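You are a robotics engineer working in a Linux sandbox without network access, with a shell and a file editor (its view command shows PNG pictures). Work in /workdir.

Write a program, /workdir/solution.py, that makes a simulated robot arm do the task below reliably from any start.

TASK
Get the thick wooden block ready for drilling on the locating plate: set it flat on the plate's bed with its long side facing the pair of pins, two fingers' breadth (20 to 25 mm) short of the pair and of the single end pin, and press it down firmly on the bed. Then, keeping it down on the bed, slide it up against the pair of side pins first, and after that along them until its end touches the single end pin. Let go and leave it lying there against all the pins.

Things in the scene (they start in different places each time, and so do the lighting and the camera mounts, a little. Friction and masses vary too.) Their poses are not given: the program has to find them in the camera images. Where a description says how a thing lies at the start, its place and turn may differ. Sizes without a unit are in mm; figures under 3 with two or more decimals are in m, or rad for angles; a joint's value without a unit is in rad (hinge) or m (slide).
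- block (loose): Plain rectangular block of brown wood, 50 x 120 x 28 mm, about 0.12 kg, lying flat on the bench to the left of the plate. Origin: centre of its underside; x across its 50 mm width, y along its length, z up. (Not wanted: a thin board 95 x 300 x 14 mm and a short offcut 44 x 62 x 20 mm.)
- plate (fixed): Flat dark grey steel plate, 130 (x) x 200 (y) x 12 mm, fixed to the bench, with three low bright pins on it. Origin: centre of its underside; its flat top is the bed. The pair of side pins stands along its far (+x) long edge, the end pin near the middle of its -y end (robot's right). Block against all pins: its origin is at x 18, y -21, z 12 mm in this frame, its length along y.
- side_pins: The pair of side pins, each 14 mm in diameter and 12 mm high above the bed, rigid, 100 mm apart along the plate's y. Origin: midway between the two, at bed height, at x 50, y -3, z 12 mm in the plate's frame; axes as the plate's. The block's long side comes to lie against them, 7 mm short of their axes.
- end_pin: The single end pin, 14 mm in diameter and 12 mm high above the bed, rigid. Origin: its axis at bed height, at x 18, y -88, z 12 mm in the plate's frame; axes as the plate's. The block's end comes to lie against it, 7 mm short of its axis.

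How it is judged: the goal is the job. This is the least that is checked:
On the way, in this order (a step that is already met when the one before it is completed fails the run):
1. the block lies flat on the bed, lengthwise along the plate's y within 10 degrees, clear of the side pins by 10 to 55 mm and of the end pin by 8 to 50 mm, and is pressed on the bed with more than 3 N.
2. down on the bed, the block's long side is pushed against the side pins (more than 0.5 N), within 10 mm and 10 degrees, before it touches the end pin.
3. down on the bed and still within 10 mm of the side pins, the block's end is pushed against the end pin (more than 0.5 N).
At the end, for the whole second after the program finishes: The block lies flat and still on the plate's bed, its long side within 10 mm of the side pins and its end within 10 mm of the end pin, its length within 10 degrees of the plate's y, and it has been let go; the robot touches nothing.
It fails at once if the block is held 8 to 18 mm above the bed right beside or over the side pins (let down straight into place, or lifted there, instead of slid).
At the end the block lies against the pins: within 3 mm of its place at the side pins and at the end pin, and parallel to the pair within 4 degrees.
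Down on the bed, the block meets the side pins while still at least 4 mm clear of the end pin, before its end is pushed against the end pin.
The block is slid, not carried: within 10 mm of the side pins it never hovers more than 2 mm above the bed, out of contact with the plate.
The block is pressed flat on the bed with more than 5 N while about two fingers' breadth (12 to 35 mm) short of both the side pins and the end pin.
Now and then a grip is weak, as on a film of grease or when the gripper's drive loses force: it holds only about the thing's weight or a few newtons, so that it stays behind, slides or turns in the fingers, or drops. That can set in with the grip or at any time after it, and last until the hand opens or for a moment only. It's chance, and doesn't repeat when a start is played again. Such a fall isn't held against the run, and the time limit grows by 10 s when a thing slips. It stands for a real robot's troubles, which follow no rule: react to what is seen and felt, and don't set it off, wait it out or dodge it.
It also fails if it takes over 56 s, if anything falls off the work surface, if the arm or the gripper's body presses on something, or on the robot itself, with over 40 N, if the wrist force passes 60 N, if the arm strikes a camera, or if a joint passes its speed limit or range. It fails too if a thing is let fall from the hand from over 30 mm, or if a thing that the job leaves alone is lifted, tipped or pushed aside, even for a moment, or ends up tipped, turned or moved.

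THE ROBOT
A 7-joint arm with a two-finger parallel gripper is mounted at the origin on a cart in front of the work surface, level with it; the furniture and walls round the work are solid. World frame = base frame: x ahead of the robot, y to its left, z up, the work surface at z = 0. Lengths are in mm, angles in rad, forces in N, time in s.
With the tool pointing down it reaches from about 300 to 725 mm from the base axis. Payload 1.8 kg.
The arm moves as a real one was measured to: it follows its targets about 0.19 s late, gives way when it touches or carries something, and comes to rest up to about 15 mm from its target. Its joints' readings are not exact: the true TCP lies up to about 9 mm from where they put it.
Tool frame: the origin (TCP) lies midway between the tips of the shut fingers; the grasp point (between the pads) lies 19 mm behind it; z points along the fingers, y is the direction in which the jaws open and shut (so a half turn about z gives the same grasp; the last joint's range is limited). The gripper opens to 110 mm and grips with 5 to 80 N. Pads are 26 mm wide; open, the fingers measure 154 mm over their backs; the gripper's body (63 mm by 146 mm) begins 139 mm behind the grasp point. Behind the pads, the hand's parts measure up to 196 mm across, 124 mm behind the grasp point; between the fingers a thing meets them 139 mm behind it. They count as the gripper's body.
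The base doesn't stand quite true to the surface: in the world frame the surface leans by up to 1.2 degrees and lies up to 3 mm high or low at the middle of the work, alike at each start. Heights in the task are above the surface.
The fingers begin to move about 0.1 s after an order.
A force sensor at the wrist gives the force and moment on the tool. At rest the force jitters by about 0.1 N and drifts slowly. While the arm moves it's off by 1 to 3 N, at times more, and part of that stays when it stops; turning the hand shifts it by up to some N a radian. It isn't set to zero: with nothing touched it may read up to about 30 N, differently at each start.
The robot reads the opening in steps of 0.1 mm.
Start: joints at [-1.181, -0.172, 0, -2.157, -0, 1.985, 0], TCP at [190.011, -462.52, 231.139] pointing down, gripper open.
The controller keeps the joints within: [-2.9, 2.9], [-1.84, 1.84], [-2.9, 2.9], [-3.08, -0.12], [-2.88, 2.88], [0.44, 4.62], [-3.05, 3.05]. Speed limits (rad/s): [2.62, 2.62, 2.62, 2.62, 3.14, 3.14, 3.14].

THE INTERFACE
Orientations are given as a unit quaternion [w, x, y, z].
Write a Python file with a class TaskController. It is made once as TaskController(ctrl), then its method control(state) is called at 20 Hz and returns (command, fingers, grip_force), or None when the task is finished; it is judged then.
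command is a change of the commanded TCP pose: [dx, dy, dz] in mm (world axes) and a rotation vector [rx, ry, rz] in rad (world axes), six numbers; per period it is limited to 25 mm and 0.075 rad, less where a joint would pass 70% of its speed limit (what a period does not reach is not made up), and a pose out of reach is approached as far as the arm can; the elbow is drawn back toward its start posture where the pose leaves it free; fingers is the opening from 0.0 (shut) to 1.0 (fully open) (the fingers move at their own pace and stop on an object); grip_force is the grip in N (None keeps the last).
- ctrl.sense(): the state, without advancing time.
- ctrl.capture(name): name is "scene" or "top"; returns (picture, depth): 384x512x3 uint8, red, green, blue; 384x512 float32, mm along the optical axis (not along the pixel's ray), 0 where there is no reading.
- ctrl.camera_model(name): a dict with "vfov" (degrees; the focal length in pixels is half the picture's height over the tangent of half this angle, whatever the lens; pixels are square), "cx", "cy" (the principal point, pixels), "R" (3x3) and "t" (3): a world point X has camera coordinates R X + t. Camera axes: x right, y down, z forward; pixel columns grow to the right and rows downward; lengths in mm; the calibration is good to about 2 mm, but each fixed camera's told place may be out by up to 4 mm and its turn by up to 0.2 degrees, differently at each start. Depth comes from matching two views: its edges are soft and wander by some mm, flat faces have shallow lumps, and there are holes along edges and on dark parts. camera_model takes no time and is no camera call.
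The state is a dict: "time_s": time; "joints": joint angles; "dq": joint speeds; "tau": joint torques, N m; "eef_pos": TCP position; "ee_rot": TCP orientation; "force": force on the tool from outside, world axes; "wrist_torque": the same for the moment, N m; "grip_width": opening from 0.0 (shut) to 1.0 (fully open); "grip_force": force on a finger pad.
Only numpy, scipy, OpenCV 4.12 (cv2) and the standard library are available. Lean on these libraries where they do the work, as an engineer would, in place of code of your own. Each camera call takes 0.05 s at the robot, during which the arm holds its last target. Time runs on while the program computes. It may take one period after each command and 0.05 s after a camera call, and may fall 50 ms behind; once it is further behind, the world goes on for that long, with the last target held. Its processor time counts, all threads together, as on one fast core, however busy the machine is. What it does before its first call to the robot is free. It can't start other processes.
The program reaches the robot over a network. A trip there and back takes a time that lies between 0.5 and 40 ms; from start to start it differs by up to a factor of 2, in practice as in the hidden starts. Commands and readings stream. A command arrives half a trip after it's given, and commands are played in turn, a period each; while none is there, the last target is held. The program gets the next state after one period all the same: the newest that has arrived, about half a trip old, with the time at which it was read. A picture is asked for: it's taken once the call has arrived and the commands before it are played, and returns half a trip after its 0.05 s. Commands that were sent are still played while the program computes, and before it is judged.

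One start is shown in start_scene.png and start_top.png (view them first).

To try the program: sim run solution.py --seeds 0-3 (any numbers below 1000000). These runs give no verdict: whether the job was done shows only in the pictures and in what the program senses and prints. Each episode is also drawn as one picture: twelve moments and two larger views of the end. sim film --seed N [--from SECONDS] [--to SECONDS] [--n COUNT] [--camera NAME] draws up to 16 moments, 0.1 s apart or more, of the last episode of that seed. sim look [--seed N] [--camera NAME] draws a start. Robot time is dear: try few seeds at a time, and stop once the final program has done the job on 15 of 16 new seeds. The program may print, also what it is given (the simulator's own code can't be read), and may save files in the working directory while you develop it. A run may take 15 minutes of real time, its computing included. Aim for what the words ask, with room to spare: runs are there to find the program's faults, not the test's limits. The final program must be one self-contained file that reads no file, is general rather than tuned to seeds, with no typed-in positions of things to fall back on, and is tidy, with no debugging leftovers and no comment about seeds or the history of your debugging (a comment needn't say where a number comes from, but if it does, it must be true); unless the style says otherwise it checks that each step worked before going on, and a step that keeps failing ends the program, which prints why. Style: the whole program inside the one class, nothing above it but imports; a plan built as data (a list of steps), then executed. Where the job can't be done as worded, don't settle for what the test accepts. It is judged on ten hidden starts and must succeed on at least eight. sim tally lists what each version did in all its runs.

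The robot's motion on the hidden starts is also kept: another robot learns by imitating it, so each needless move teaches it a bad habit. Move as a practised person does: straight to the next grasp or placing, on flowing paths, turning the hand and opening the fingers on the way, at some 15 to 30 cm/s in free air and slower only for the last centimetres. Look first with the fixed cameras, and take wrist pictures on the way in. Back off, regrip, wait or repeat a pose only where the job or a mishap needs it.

View /workdir/start_scene.png

View /workdir/start_top.png

```bash
cd /workdir; ls -la; sim --help; sim run --help; sim film --help; sim look --help; nproc; python3 -c "import matplotlib; print(1)"
```

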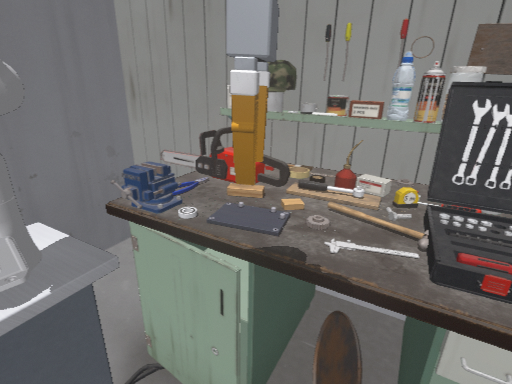

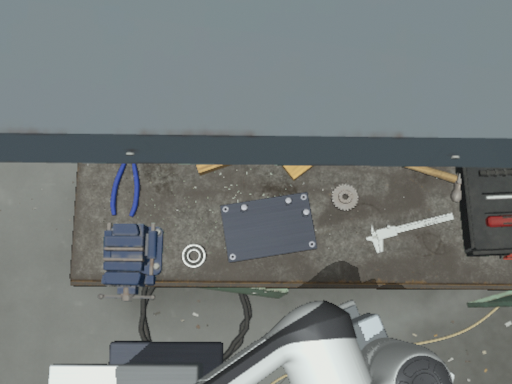

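```text
total 492
drwxr-xr-x  3 agent agent   4096 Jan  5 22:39 .
drwxr-xr-x 23 root  root    4096 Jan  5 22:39 ..
drwxr-xr-x  2 agent agent   4096 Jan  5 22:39 pics
-rw-r--r--  1 agent agent 272981 Jan  1  1970 start_scene.png
-rw-r--r--  1 agent agent 215758 Jan  1  1970 start_top.png
usage: sim [-h] {run,look,film,tally} ...

positional arguments:
  {run,look,film,tally}

options:
  -h, --help            show this help message and exit
usage: sim run [-h] [--seeds SEEDS] [--film] program

positional arguments:
  program

options:
  -h, --help     show this help message and exit
  --seeds SEEDS
  --film
usage: sim film [-h] [--seed SEED] [--from START] [--to STOP] [--n N]
                [--camera CAMERA]

options:
  -h, --help       show this help message and exit
  --seed SEED
  --from START
  --to STOP
  --n N
  --camera CAMERA
usage: sim look [-h] [--seed SEED] [--camera CAMERA]

options:
  -h, --help       show this help message and exit
  --seed SEED
  --camera CAMERA
4
Traceback (most recent call last):
  File "<string>", line 1, in <module>
    import matplotlib; print(1)
    ^^^^^^^^^^^^^^^^^
ModuleNotFoundError: No module named 'matplotlib'
```

```bash
cd /workdir; mkdir -p data; cat > probe.py <<'E'
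import numpy as np, pickle, time
class TaskController:
    def __init__(s, ctrl):
        s.c=ctrl
    def control(s, st):
        d={'st':st}
        for n in ('scene','top'):
            d[n]=s.c.capture(n); d[n+'2']=s.c.capture(n); d[n+'_m']=s.c.camera_model(n)
        print(st, d['scene_m'], d['top_m'])
        pickle.dump(d,open('/workdir/data/p_%d.pkl'%int(abs(d['top_m']['t'][0])*1000),'wb'))
        return None
E
time sim run probe.py --seeds 0-5; ls -lt --full-time data pics
```

```text
seed 0: ran (1.54 s)
  peaks (forces smoothed over 0.04 s; joint_speed as a share of its limit): {'wrist_N': 0.05, 'joint_speed': 0.0}
  printed:
    {'time_s': 0.0, 'joints': array([-1.18100344e+00, -1.72471461e-01,  2.34845143e-04, -2.15576284e+00,
           -1.88635170e-07,  1.98526197e+00,  1.91938438e-05]), 'dq': array([-0.00235442, -0.00096321, -0.00242224, -0.00027434,  0.00101263,
            0.00360449,  0.0001754 ]), 'tau': array([-2.74238926e-01, -2.65317275e+01, -4.60987970e-01,  2.49394252e+01,
            7.49473661e-01,  2.59189624e+00,  5.07728407e-03]), 'eef_pos': array([ 190.32834136, -463.0030486 ,  231.98023479]), 'ee_rot': array([ 5.65299774e-04,  8.30720125e-01, -5.56689413e-01,  8.07248362e-04]), 'force': array([  5.76749126,  11.19020026, -18.75028808]), 'wrist_torque': array([ 0.34621786, -0.00716513,  0.10049224]), 'grip_force': 0.0, 'grip_width': 0.9995294117647058} {'vfov': 66.49711377716967, 'cx': 256.96292105464835, 'cy': 191.4278677092003, 'R': array([[ 0.48151748, -0.87567432, -0.03654307],
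           [-0.32278873, -0.13842288, -0.93629405],
           [ 0.81483026,  0.46263764, -0.34931084]]), 't': array([-521.61111561,  156.88536062,  580.81069723])} {'vfov': 35.22245543137764, 'cx': 261.8676900457249, 'cy': 195.1516982303964, 'R': array([[ 0.00401144, -0.99995486, -0.00861308],
           [-0.98016542, -0.00222514, -0.19816862],
           [ 0.19814051,  0.00923719, -0.9801301 ]]), 't': array([-289.6725853 ,  527.96062284, 1253.82064216])}
seed 1: ran (1.57 s)
  peaks (forces smoothed over 0.04 s; joint_speed as a share of its limit): {'wrist_N': 0.05, 'joint_speed': 0.0}
  printed:
    {'time_s': 0.0, 'joints': array([-1.18099104e+00, -1.72460094e-01,  2.17548008e-04, -2.15577518e+00,
            3.31506986e-06,  1.98529478e+00, -5.32166111e-06]), 'dq': array([-1.98276614e-03, -1.93498149e-05,  2.42667433e-03,  1.92433376e-03,
            1.33165538e-03,  1.67532528e-03,  9.03530796e-04]), 'tau': array([-2.73326053e-01, -2.65249348e+01, -4.57722501e-01,  2.49475111e+01,
            7.55524458e-01,  2.59450509e+00,  4.97092961e-03]), 'eef_pos': array([ 190.3292937 , -463.00807082,  231.97160802]), 'ee_rot': array([ 5.65276339e-04,  8.30725262e-01, -5.56681739e-01,  8.12737699e-04]), 'force': array([  1.69543765, -10.59302238,  -4.83299388]), 'wrist_torque': array([ 0.02582072, -0.00792765,  0.01161037]), 'grip_force': 0.0, 'grip_width': 0.9995294117647058} {'vfov': 66.49711377716967, 'cx': 256.96292105464835, 'cy': 191.4278677092003, 'R': array([[ 0.48851629, -0.87248439, -0.01108269],
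           [-0.31052356, -0.16196857, -0.93666499],
           [ 0.81543053,  0.46101754, -0.35005124]]), 't': array([-518.51375893,  154.71138929,  561.07474751])} {'vfov': 35.22245543137764, 'cx': 261.8676900457249, 'cy': 195.1516982303964, 'R': array([[-0.01911754, -0.99979613, -0.00649711],
           [-0.98458291,  0.01995591, -0.17377647],
           [ 0.1738707 ,  0.00307476, -0.98476369]]), 't': array([-297.57796136,  505.27667453, 1261.37163551])}
seed 2: ran (1.54 s)
  peaks (forces smoothed over 0.04 s; joint_speed as a share of its limit): {'wrist_N': 0.05, 'joint_speed': 0.0}
  printed:
    {'time_s': 0.0, 'joints': array([-1.18097435e+00, -1.72459669e-01,  2.25525139e-04, -2.15576399e+00,
           -1.01791349e-05,  1.98530473e+00,  2.94421966e-06]), 'dq': array([ 0.00177142,  0.00099469,  0.0012057 , -0.00212719,  0.00101791,
            0.00037852,  0.00011791]), 'tau': array([-2.74361468e-01, -2.65311697e+01, -4.67874637e-01,  2.49393511e+01,
            7.51334577e-01,  2.59235725e+00, -2.27002925e-03]), 'eef_pos': array([ 190.34011307, -463.01248178,  231.9775768 ]), 'ee_rot': array([ 5.76729891e-04,  8.30731297e-01, -5.56672715e-01,  8.17530872e-04]), 'force': array([ -0.43028094,  -4.09820009, -16.07105167]), 'wrist_torque': array([ 0.10561908, -0.23706263,  0.05644255]), 'grip_force': 0.0, 'grip_width': 0.9995294117647058} {'vfov': 66.49711377716967, 'cx': 256.96292105464835, 'cy': 191.4278677092003, 'R': array([[ 0.48762303, -0.87304612, -0.00377478],
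           [-0.31565319, -0.17226753, -0.93310608],
           [ 0.81399438,  0.45619553, -0.35958141]]), 't': array([-529.29654948,  141.42896834,  587.56123248])} {'vfov': 35.22245543137764, 'cx': 261.8676900457249, 'cy': 195.1516982303964, 'R': array([[-0.02858586, -0.99940856, -0.01911493],
           [-0.98090152,  0.03172684, -0.19189999],
           [ 0.19239295,  0.01326423, -0.98122832]]), 't': array([-284.92209816,  521.99602146, 1283.88427262])}
seed 3: ran (1.56 s)
  peaks (forces smoothed over 0.04 s; joint_speed as a share of its limit): {'wrist_N': 0.05, 'joint_speed': 0.0}
  printed:
    {'time_s': 0.0, 'joints': array([-1.18098637e+00, -1.72461901e-01,  2.13137061e-04, -2.15576540e+00,
            2.00082393e-05,  1.98528824e+00,  6.85524956e-06]), 'dq': array([ 0.00044478,  0.00149629, -0.00081895, -0.00153544, -0.00021341,
           -0.00180024, -0.00021353]), 'tau': array([-2.67465168e-01, -2.65282690e+01, -4.64328275e-01,  2.49331477e+01,
            7.51157980e-01,  2.59629987e+00,  6.38858247e-03]), 'eef_pos': array([ 190.33467777, -463.00810484,  231.97656426]), 'ee_rot': array([ 5.60013793e-04,  8.30720092e-01, -5.56689449e-01,  8.19304972e-04]), 'force': array([ 5.25905817, -0.06024109,  0.41476851]), 'wrist_torque': array([-0.00615731, -0.0714618 ,  0.03696442]), 'grip_force': 0.0, 'grip_width': 0.9995294117647058} {'vfov': 66.49711377716967, 'cx': 256.96292105464835, 'cy': 191.4278677092003, 'R': array([[ 0.51591483, -0.85646009,  0.01754982],
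           [-0.29034527, -0.1940991 , -0.93702997],
           [ 0.80593517,  0.47833215, -0.34880775]]), 't': array([-514.98581975,  140.56829146,  587.08475095])} {'vfov': 35.22245543137764, 'cx': 261.8676900457249, 'cy': 195.1516982303964, 'R': array([[-0.01233593, -0.9997729 , -0.0173776 ],
           [-0.98342518,  0.01527455, -0.18066987],
           [ 0.18089428,  0.01486084, -0.98339027]]), 't': array([-291.95265187,  516.62206888, 1282.96175408])}
seed 4: ran (1.57 s)
  peaks (forces smoothed over 0.04 s; joint_speed as a share of its limit): {'wrist_N': 0.05, 'joint_speed': 0.0}
  printed:
    {'time_s': 0.0, 'joints': array([-1.18098812e+00, -1.72459572e-01,  2.22022733e-04, -2.15575546e+00,
            5.90233755e-06,  1.98528740e+00, -2.00600384e-05]), 'dq': array([-0.00054772, -0.00103925, -0.00148418,  0.00032506,  0.00076135,
           -0.00076295, -0.00022012]), 'tau': array([-2.71923811e-01, -2.65366670e+01, -4.66810526e-01,  2.49405968e+01,
            7.48067925e-01,  2.60129962e+00, -3.91554525e-03]), 'eef_pos': array([ 190.33549638, -463.01178157,  231.98003276]), 'ee_rot': array([ 5.67904712e-04,  8.30731111e-01, -5.56673001e-01,  8.18091691e-04]), 'force': array([-13.04427463,  -1.05543273,  -3.96613975]), 'wrist_torque': array([-0.05020561,  0.35446185,  0.10545551]), 'grip_force': 0.0, 'grip_width': 0.9995294117647058} {'vfov': 66.49711377716967, 'cx': 256.96292105464835, 'cy': 191.4278677092003, 'R': array([[ 0.4787952 , -0.87792305, -0.00250439],
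           [-0.33604679, -0.18063386, -0.92436138],
           [ 0.81106579,  0.44342138, -0.38150985]]), 't': array([-522.38618391,  151.37140925,  568.36320333])} {'vfov': 35.22245543137764, 'cx': 261.8676900457249, 'cy': 195.1516982303964, 'R': array([[-0.03112914, -0.99948223, -0.00813962],
           [-0.97934793,  0.03212767, -0.19961324],
           [ 0.19977139,  0.00175774, -0.97984096]]), 't': array([-293.46456009,  543.24972458, 1244.52597551])}
seed 5: ran (1.55 s)
  peaks (forces smoothed over 0.04 s; joint_speed as a share of its limit): {'wrist_N': 0.05, 'joint_speed': 0.0}
  printed:
    {'time_s': 0.0, 'joints': array([-1.18098544e+00, -1.72472723e-01,  2.18797676e-04, -2.15578432e+00,
            8.25849150e-06,  1.98527181e+00, -2.38166411e-05]), 'dq': array([-0.00105947, -0.00216352,  0.00045546, -0.00031396,  0.00090687,
           -0.00345929, -0.00169366]), 'tau': array([-2.69090619e-01, -2.65383168e+01, -4.60584965e-01,  2.49300211e+01,
            7.46842177e-01,  2.59067031e+00,  7.84925746e-03]), 'eef_pos': array([ 190.32969548, -462.99642891,  231.97156769]), 'ee_rot': array([ 5.58071423e-04,  8.30731766e-01, -5.56672051e-01,  8.05846587e-04]), 'force': array([  2.60439595, -13.1778177 ,  -2.56086111]), 'wrist_torque': array([-0.88758837, -0.09694302, -0.39042454]), 'grip_force': 0.0, 'grip_width': 0.9995294117647058} {'vfov': 66.49711377716967, 'cx': 256.96292105464835, 'cy': 191.4278677092003, 'R': array([[ 0.47369311, -0.88045357, -0.0204048 ],
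           [-0.29128793, -0.13476668, -0.94709518],
           [ 0.83112345,  0.45457613, -0.32030354]]), 't': array([-511.19849344,  176.01011559,  552.192223  ])} {'vfov': 35.22245543137764, 'cx': 261.8676900457249, 'cy': 195.1516982303964, 'R': array([[-0.03655217, -0.99922333, -0.01472012],
           [-0.97814538,  0.03879037, -0.20427168],
           [ 0.20468403,  0.00693184, -0.97880355]]), 't': array([-283.48789664,  531.3796687 , 1277.49108253])}
6 run
data:
total 32280
-rw-r--r-- 1 agent agent 5506676 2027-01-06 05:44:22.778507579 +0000 p_293464.pkl
-rw-r--r-- 1 agent agent 5506676 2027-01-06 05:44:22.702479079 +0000 p_283487.pkl
-rw-r--r-- 1 agent agent 5506676 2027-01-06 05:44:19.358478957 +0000 p_289672.pkl
-rw-r--r-- 1 agent agent 5506676 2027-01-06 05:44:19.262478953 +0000 p_284922.pkl
-rw-r--r-- 1 agent agent 5506676 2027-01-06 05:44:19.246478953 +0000 p_291952.pkl
-rw-r--r-- 1 agent agent 5506676 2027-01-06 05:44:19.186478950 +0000 p_297577.pkl

pics:
total 0

real	0m9.877s
user	0m0.023s
sys	0m0.008s
```

```bash
cd /workdir; ls -la . pics data; cd data; mv p_289672.pkl s0.pkl; mv p_297577.pkl s1.pkl; mv p_284922.pkl s2.pkl; mv p_291952.pkl s3.pkl; mv p_293464.pkl s4.pkl; mv p_283487.pkl s5.pkl; cd ..; cat > v.py <<'E'
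import pickle,cv2,numpy as np
rows=[]
for s in range(6):
    d=pickle.load(open(f'data/s{s}.pkl','rb'))
    a=d['scene'][0][140:260,150:390]; b=d['top'][0][140:290,120:420]
    rows.append(np.hstack([cv2.resize(a,(840,420),interpolation=cv2.INTER_CUBIC),cv2.resize(b,(840,420),interpolation=cv2.INTER_CUBIC)]))
    for n in('scene','top'): m=d[n+'_m']; print(-m['R'].T@m['t'])
cv2.imwrite('pics/a.png',np.vstack(rows[:3])[...,::-1]);cv2.imwrite('pics/b.png',np.vstack(rows[3:])[...,::-1])
E
python3 v.py
```

View /workdir/pics/a.png

View /workdir/pics/b.png

```text
.:
total 500
drwxr-xr-x  4 agent agent   4096 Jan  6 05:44 .
drwxr-xr-x 23 root  root    4096 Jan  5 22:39 ..
drwxr-xr-x  2 agent agent   4096 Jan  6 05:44 data
drwxr-xr-x  2 agent agent   4096 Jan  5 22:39 pics
-rw-r--r--  1 agent agent    422 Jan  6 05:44 probe.py
-rw-r--r--  1 agent agent 272981 Jan  1  1970 start_scene.png
-rw-r--r--  1 agent agent 215758 Jan  1  1970 start_top.png

data:
total 32288
drwxr-xr-x 2 agent agent    4096 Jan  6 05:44 .
drwxr-xr-x 4 agent agent    4096 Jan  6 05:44 ..
-rw-r--r-- 1 agent agent 5506676 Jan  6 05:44 p_283487.pkl
-rw-r--r-- 1 agent agent 5506676 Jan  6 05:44 p_284922.pkl
-rw-r--r-- 1 agent agent 5506676 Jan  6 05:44 p_289672.pkl
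-rw-r--r-- 1 agent agent 5506676 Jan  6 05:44 p_291952.pkl
-rw-r--r-- 1 agent agent 5506676 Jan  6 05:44 p_293464.pkl
-rw-r--r-- 1 agent agent 5506676 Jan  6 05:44 p_297577.pkl

pics:
total 8
drwxr-xr-x 2 agent agent 4096 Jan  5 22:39 .
drwxr-xr-x 4 agent agent 4096 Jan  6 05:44 ..
[-171.45643417 -703.74982894  330.71302933]
[ 270.21809494 -300.06650371 1331.03760397]
[-156.17353349 -686.00207708  335.57112829]
[ 272.48225237 -311.47897114 1328.0247876 ]
[-175.53184897 -705.77949186  341.24634968]
[ 256.87166532 -318.34460579 1354.50837334]
[-166.65008818 -694.60213613  345.53431739]
[ 272.37720538 -318.84340826 1349.91670647]
[-159.99607913 -683.29646754  355.44978786]
[ 274.27450465 -312.9535055  1325.48867007]
[-165.51907747 -677.37964402  333.13655532]
[ 247.92245209 -312.73550027 1354.78565479]
```

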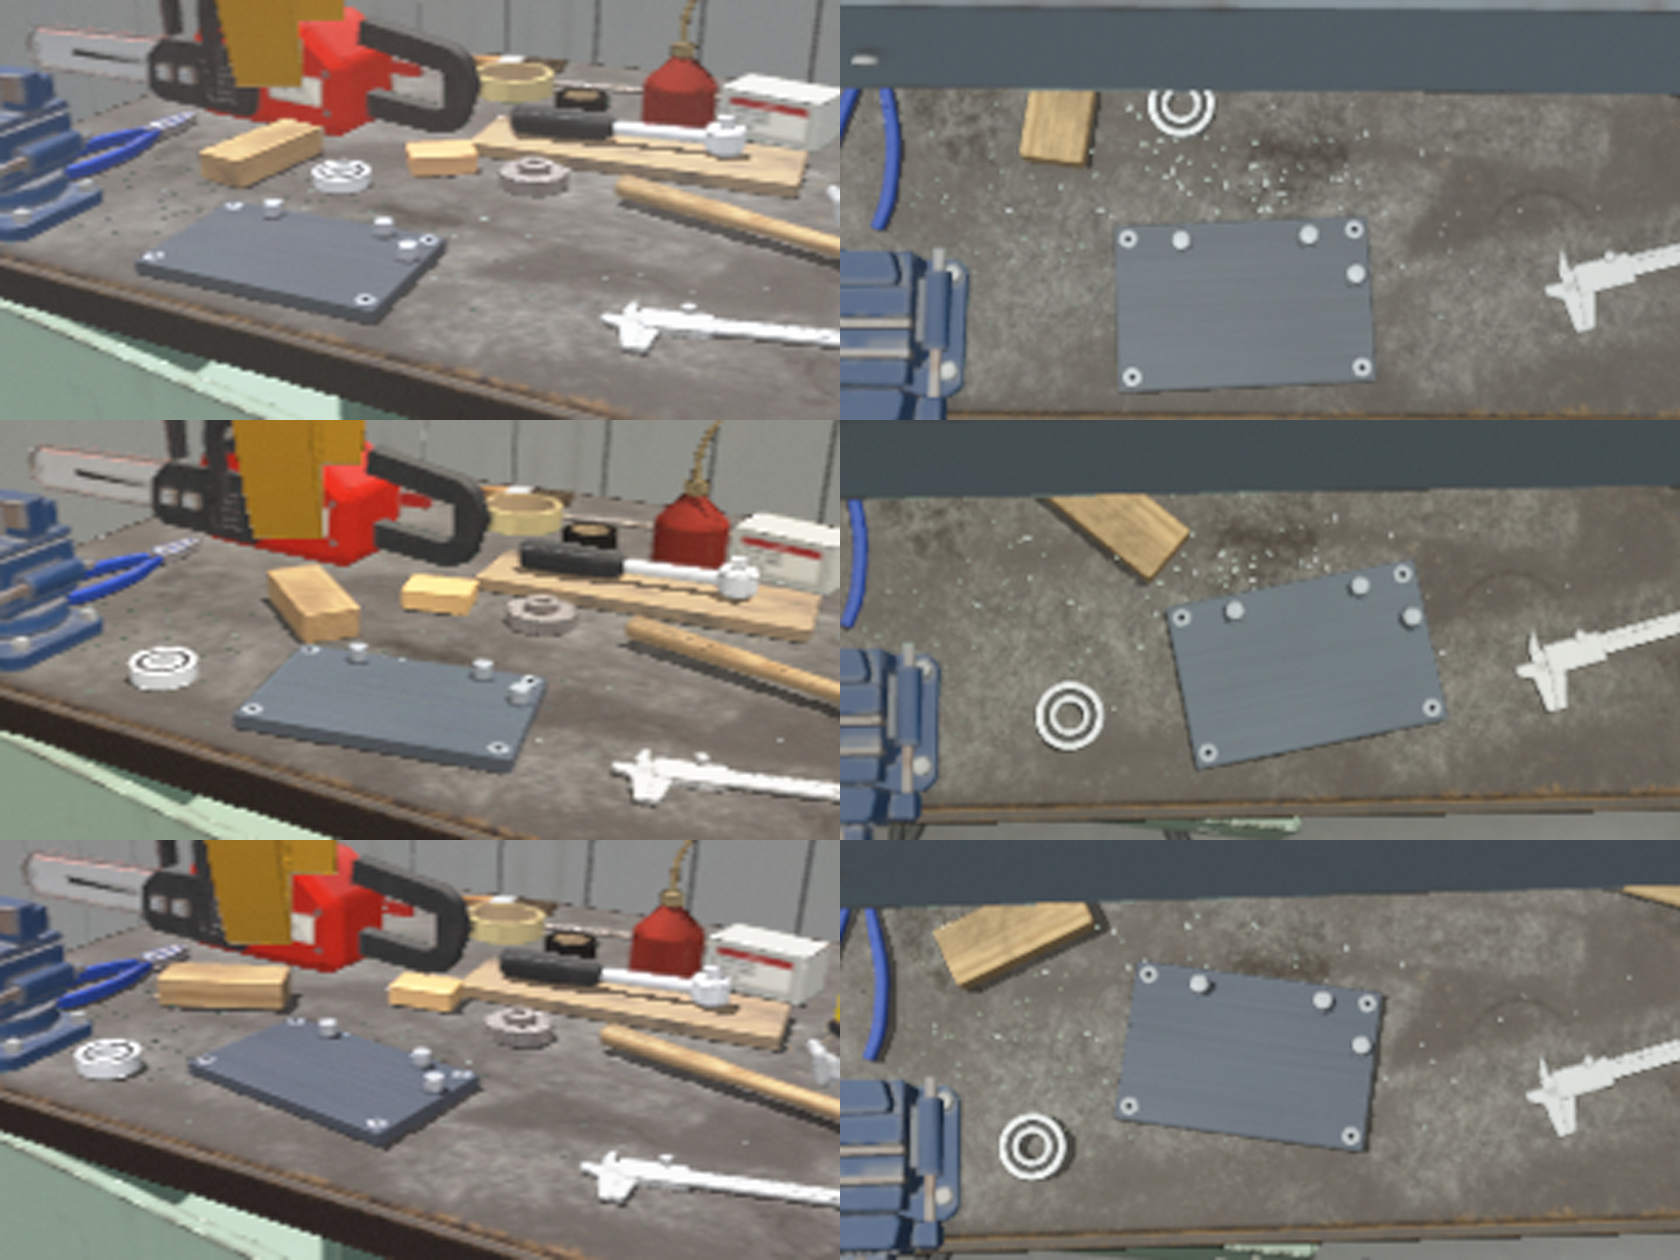

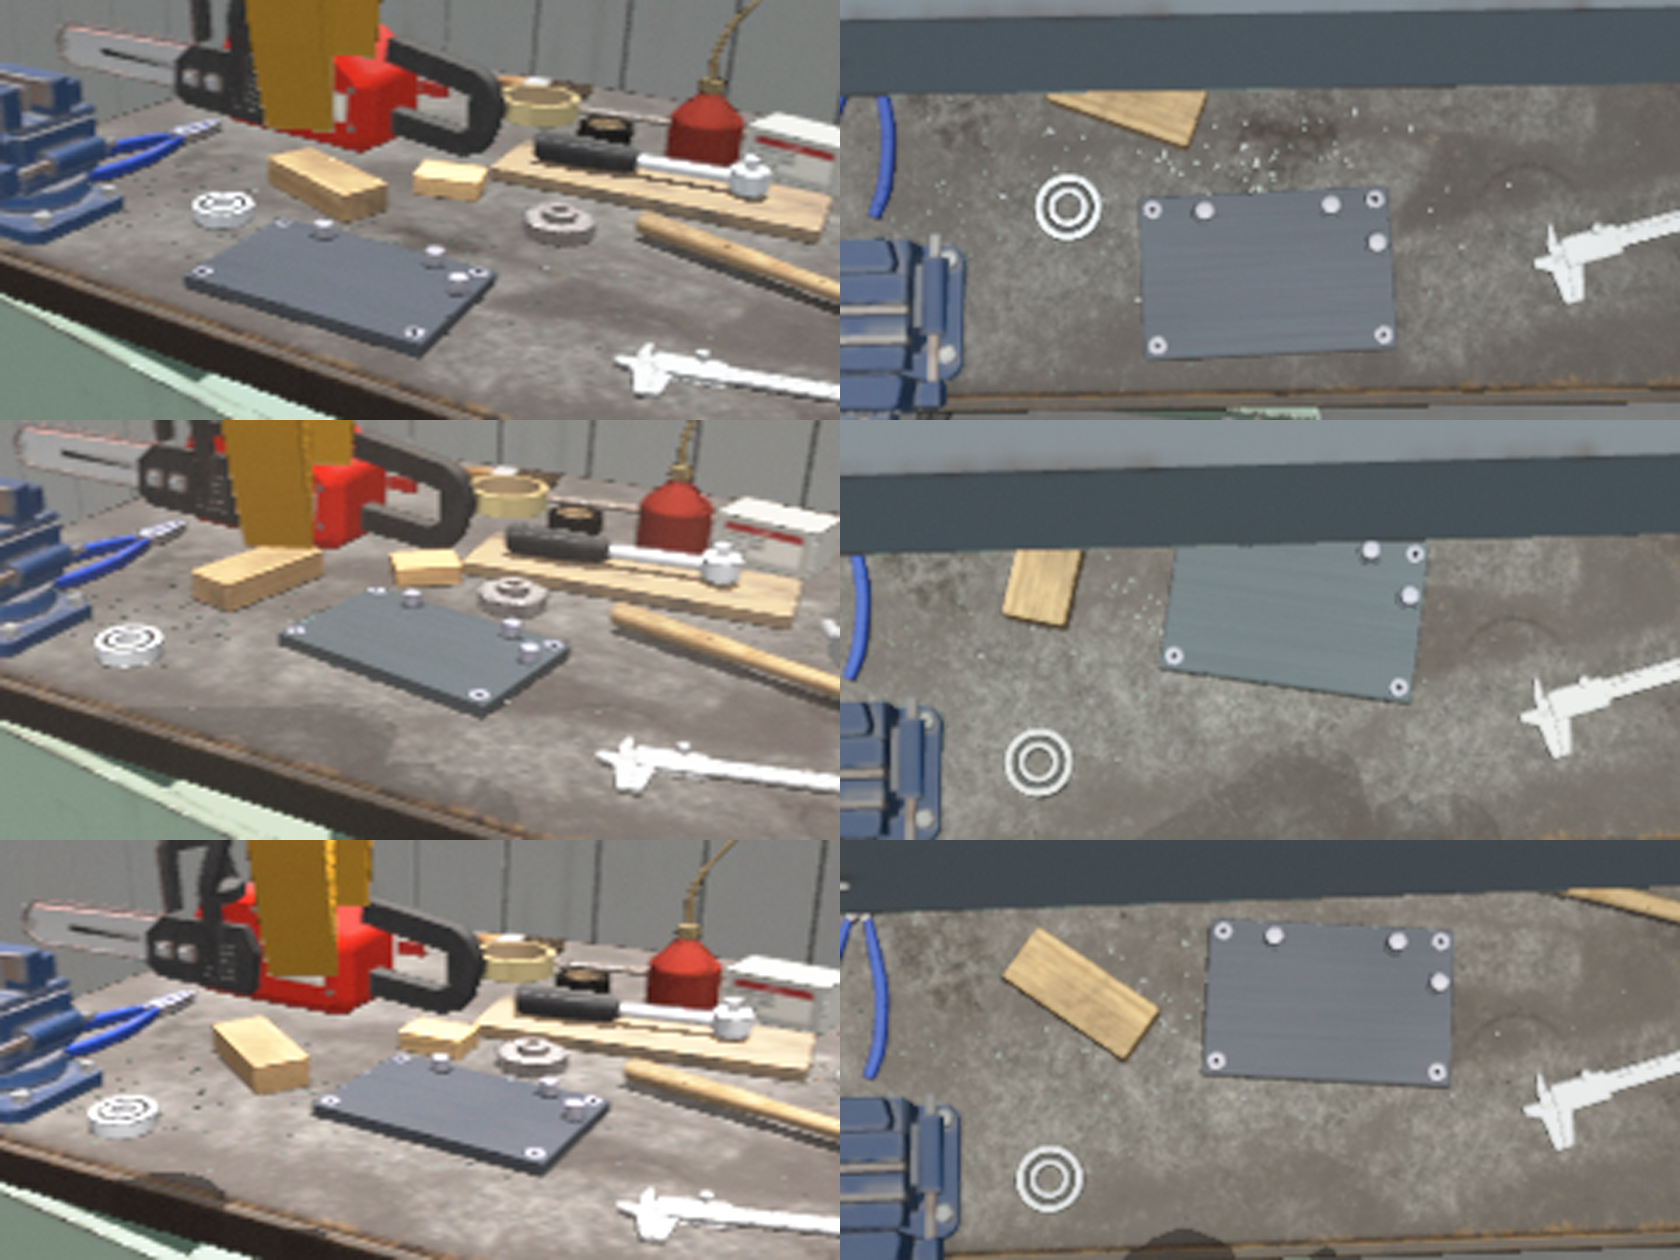

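```bash
cd /workdir; cat > u.py <<'E'
import pickle,cv2,numpy as np
def load(s): return pickle.load(open(f'data/s{s}.pkl','rb'))
def cloud(dep,m):
    f=192/np.tan(np.radians(m['vfov'])/2); v,u=np.mgrid[:384,:512]
    P=np.stack([(u-m['cx'])/f*dep,(v-m['cy'])/f*dep,dep],-1)
    return (P-m['t'])@m['R']
E
cat > v.py <<'E'
from u import *
rows=[]
for s in (0,1,4):
    d=load(s); r=[]
    for n,sl in(('scene',np.s_[140:260,150:390]),('top',np.s_[140:290,120:420])):
        P=cloud(d[n][1],d[n+'_m']); z=P[...,2]
        im=cv2.applyColorMap(np.clip((z+15)*255/60,0,255).astype('u1'),cv2.COLORMAP_TURBO); im[d[n][1]==0]=0
        r.append(cv2.resize(im[sl],(840,420),interpolation=cv2.INTER_NEAREST))
        a,b=d[n][1][sl],d[n+'2'][1][sl]; ok=(a>0)&(b>0); print(n,np.median(abs(a-b)[ok]), np.std(d[n][0][sl].astype(float)-d[n+'2'][0][sl]))
        p=P[(d[n][1]>0)&(abs(z)<20)&(P[...,0]>350)&(P[...,0]<750)&(P[...,1]>-650)&(P[...,1]<50)]
        k=np.ones(len(p),bool)
        for t in (10,6,4,3,3,3):
            A=np.c_[p[:,0]-500,p[:,1]+300,np.ones(len(p))]; c=np.linalg.lstsq(A[k],p[k,2],rcond=None)[0]; e=p[:,2]-A@c; k=abs(e)<t
        print(c,e[k].std(),k.mean())
    rows.append(np.hstack(r))
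cv2.imwrite('pics/a.png',np.vstack(rows))
E
python3 v.py
```

View /workdir/pics/a.png

```text
scene 2.4428406 1.2622775938822945
[3.87375227e-03 1.78362057e-02 4.58814457e+00] 1.4580047625970238 0.6031719808359491
top 2.6581726 0.8566463591770865
[-0.00718204  0.0139156  -0.29585647] 1.6536311188542658 0.45168147760933963
scene 2.318512 1.3325820727857165
[0.00870029 0.01482345 2.30501754] 1.443614186905043 0.5825572801182557
top 2.9144897 0.8862184501263259
[ 8.69041719e-04  1.39018487e-02 -1.40299001e+00] 1.673604896543737 0.4154355672980315
scene 2.3119812 1.275545752505669
[0.01002553 0.01069569 0.98089653] 1.4506401445321113 0.614473494149935
top 2.3934326 0.835545458272323
[0.01786156 0.01147648 0.07552622] 1.6695775698320499 0.45253382251777113
```

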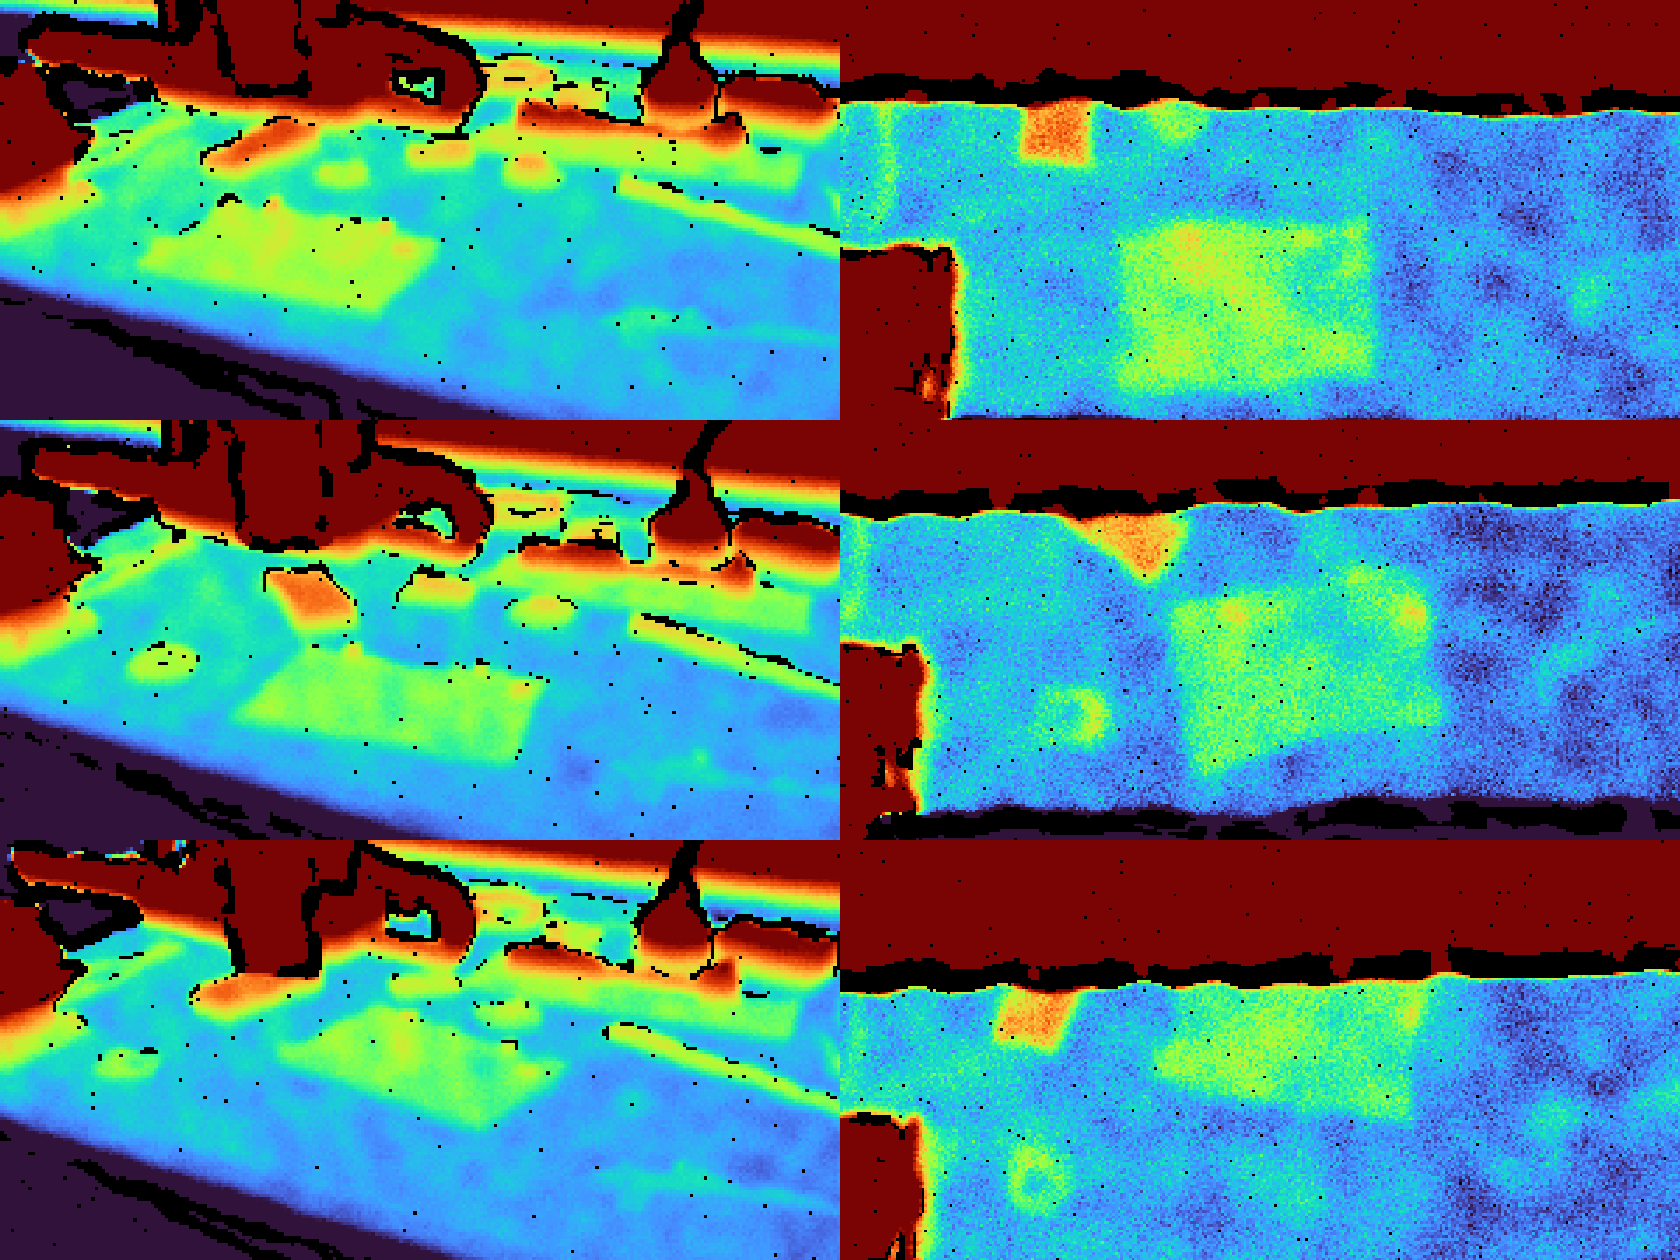

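```bash
cd /workdir; sed -i "s/print(st.*/print('KEY',int(abs(d['top_m']['t'][0])*1000))/" probe.py; sim run probe.py --seeds 6-19 > o.txt; python3 - <<'E'
import re,os
t=open('o.txt').read()
for s,k in re.findall(r'seed (\d+):.*?KEY (\d+)',t,re.S): os.rename(f'data/p_{k}.pkl',f'data/s{s}.pkl')
from u import *
T=[cv2.resize(load(s)['scene'][0][150:255,150:350],(400,210),interpolation=cv2.INTER_CUBIC) for s in range(20)]
cv2.imwrite('pics/a.png',np.vstack([np.hstack(T[i:i+4]) for i in range(0,20,4)])[...,::-1])
d=load(0);P=cloud(d['top'][1],d['top_m'])
for v in (10,80,130,150,160,200,250,285):print(v,P[v,256].round())
for s in (0,1,4,5):
  d=load(s);im=d['scene'][0];h=cv2.cvtColor(im,cv2.COLOR_RGB2HSV);P=cloud(d['scene'][1],d['scene_m'])
  k=(h[...,1]>60)&(h[...,0]>8)&(h[...,0]<30)&(d['scene'][1]>0)
  b=k&(P[...,2]<35)&(P[...,2]>8)&(P[...,1]>-270)&(P[...,0]>450)&(P[...,0]<700)
  f=k&(P[...,0]<300)&(P[...,2]>200)
  print('blk',np.percentile(h[b],[2,50,98],axis=0).tolist(),'fing',np.percentile(h[f],[2,10,50,98],axis=0).tolist())
E
```

View /workdir/pics/a.png

```text
10 [ 485. -292.  934.]
80 [ 435. -292.  928.]
130 [ 399. -292.  923.]
150 [ 389. -292.  908.]
160 [ 387. -291.  888.]
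200 [ 528. -274.    1.]
250 [ 414. -275.   14.]
285 [ 340. -275.   -6.]
blk [[14.0, 69.86, 125.86], [16.0, 89.0, 151.0], [20.0, 98.0, 243.0]] fing [[19.0, 163.0, 142.0], [19.0, 167.0, 148.0], [19.0, 174.0, 155.0], [20.0, 182.0, 160.0]]
blk [[15.0, 68.92, 122.76], [17.0, 103.0, 210.0], [20.0, 116.0, 244.54000000000002]] fing [[19.0, 162.4, 133.0], [19.0, 198.0, 152.0], [19.0, 202.0, 165.0], [20.0, 208.0, 175.0]]
blk [[15.0, 63.0, 127.0], [16.0, 96.0, 147.0], [27.0, 108.0, 255.0]] fing [[18.0, 163.0, 117.0], [18.0, 180.0, 140.0], [19.0, 186.0, 155.0], [19.0, 195.0, 197.4399999999996]]
blk [[15.0, 61.0, 115.0], [16.0, 99.0, 169.0], [25.0, 112.0, 254.0]] fing [[18.0, 188.0, 114.28], [19.0, 193.0, 128.0], [19.0, 197.0, 138.0], [21.0, 205.0, 241.0]]
```

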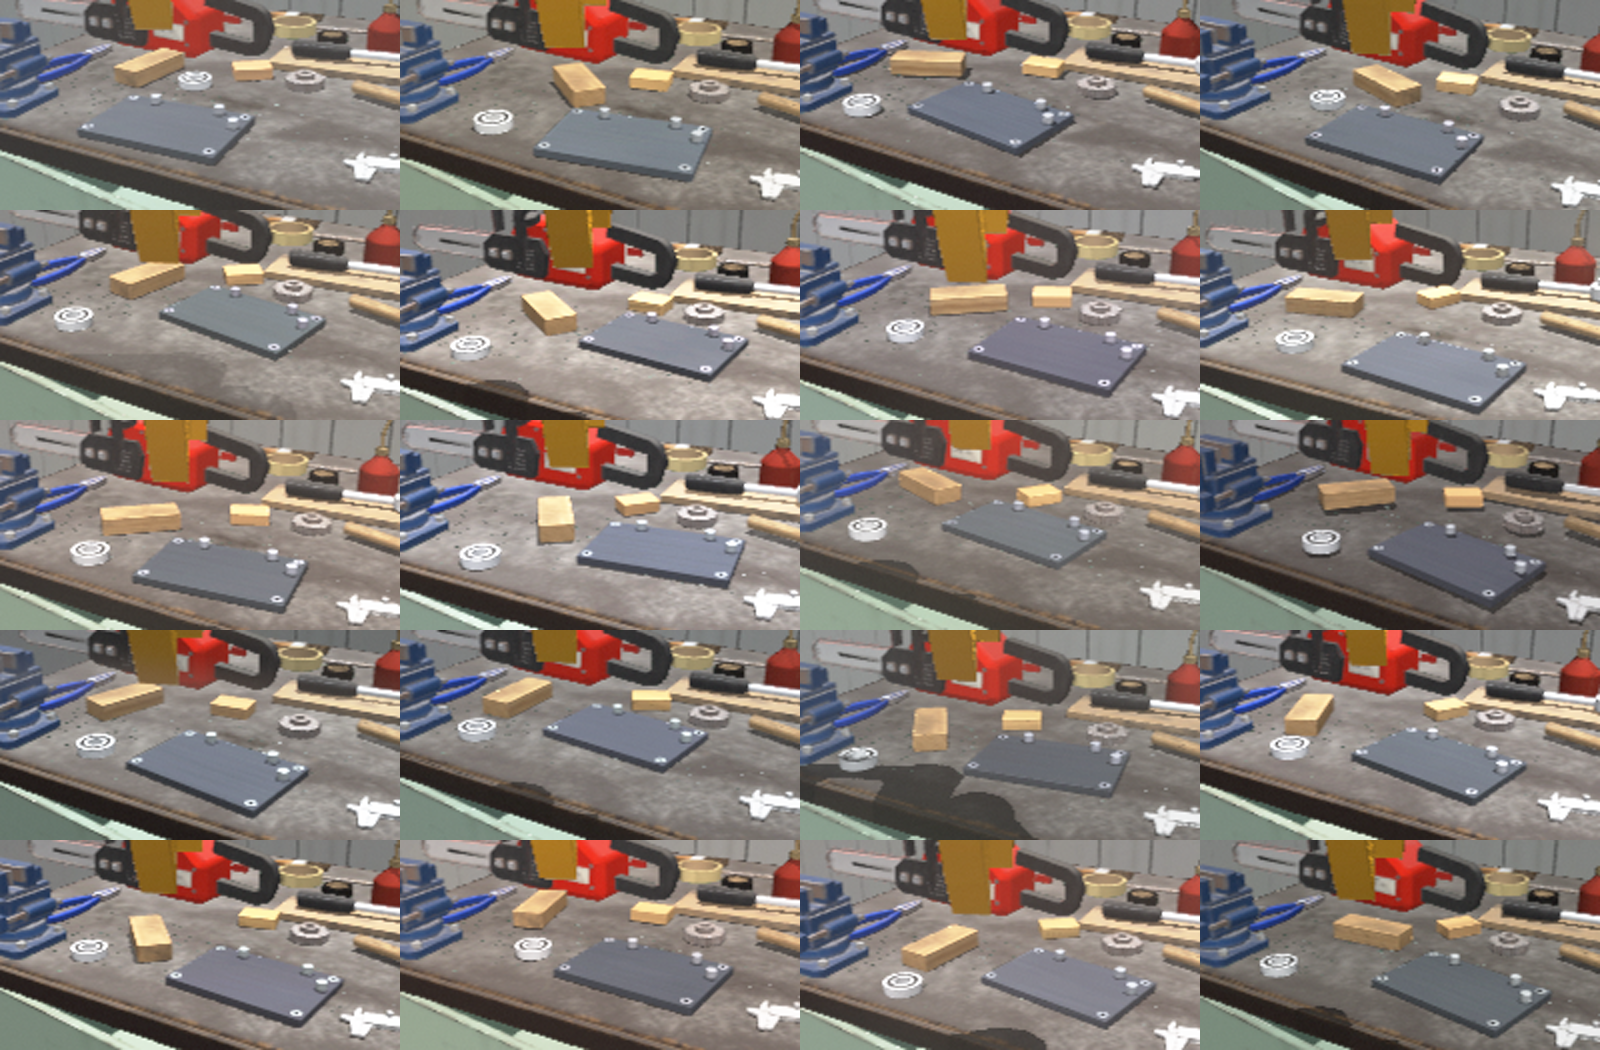

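View /workdir/pics/a.png

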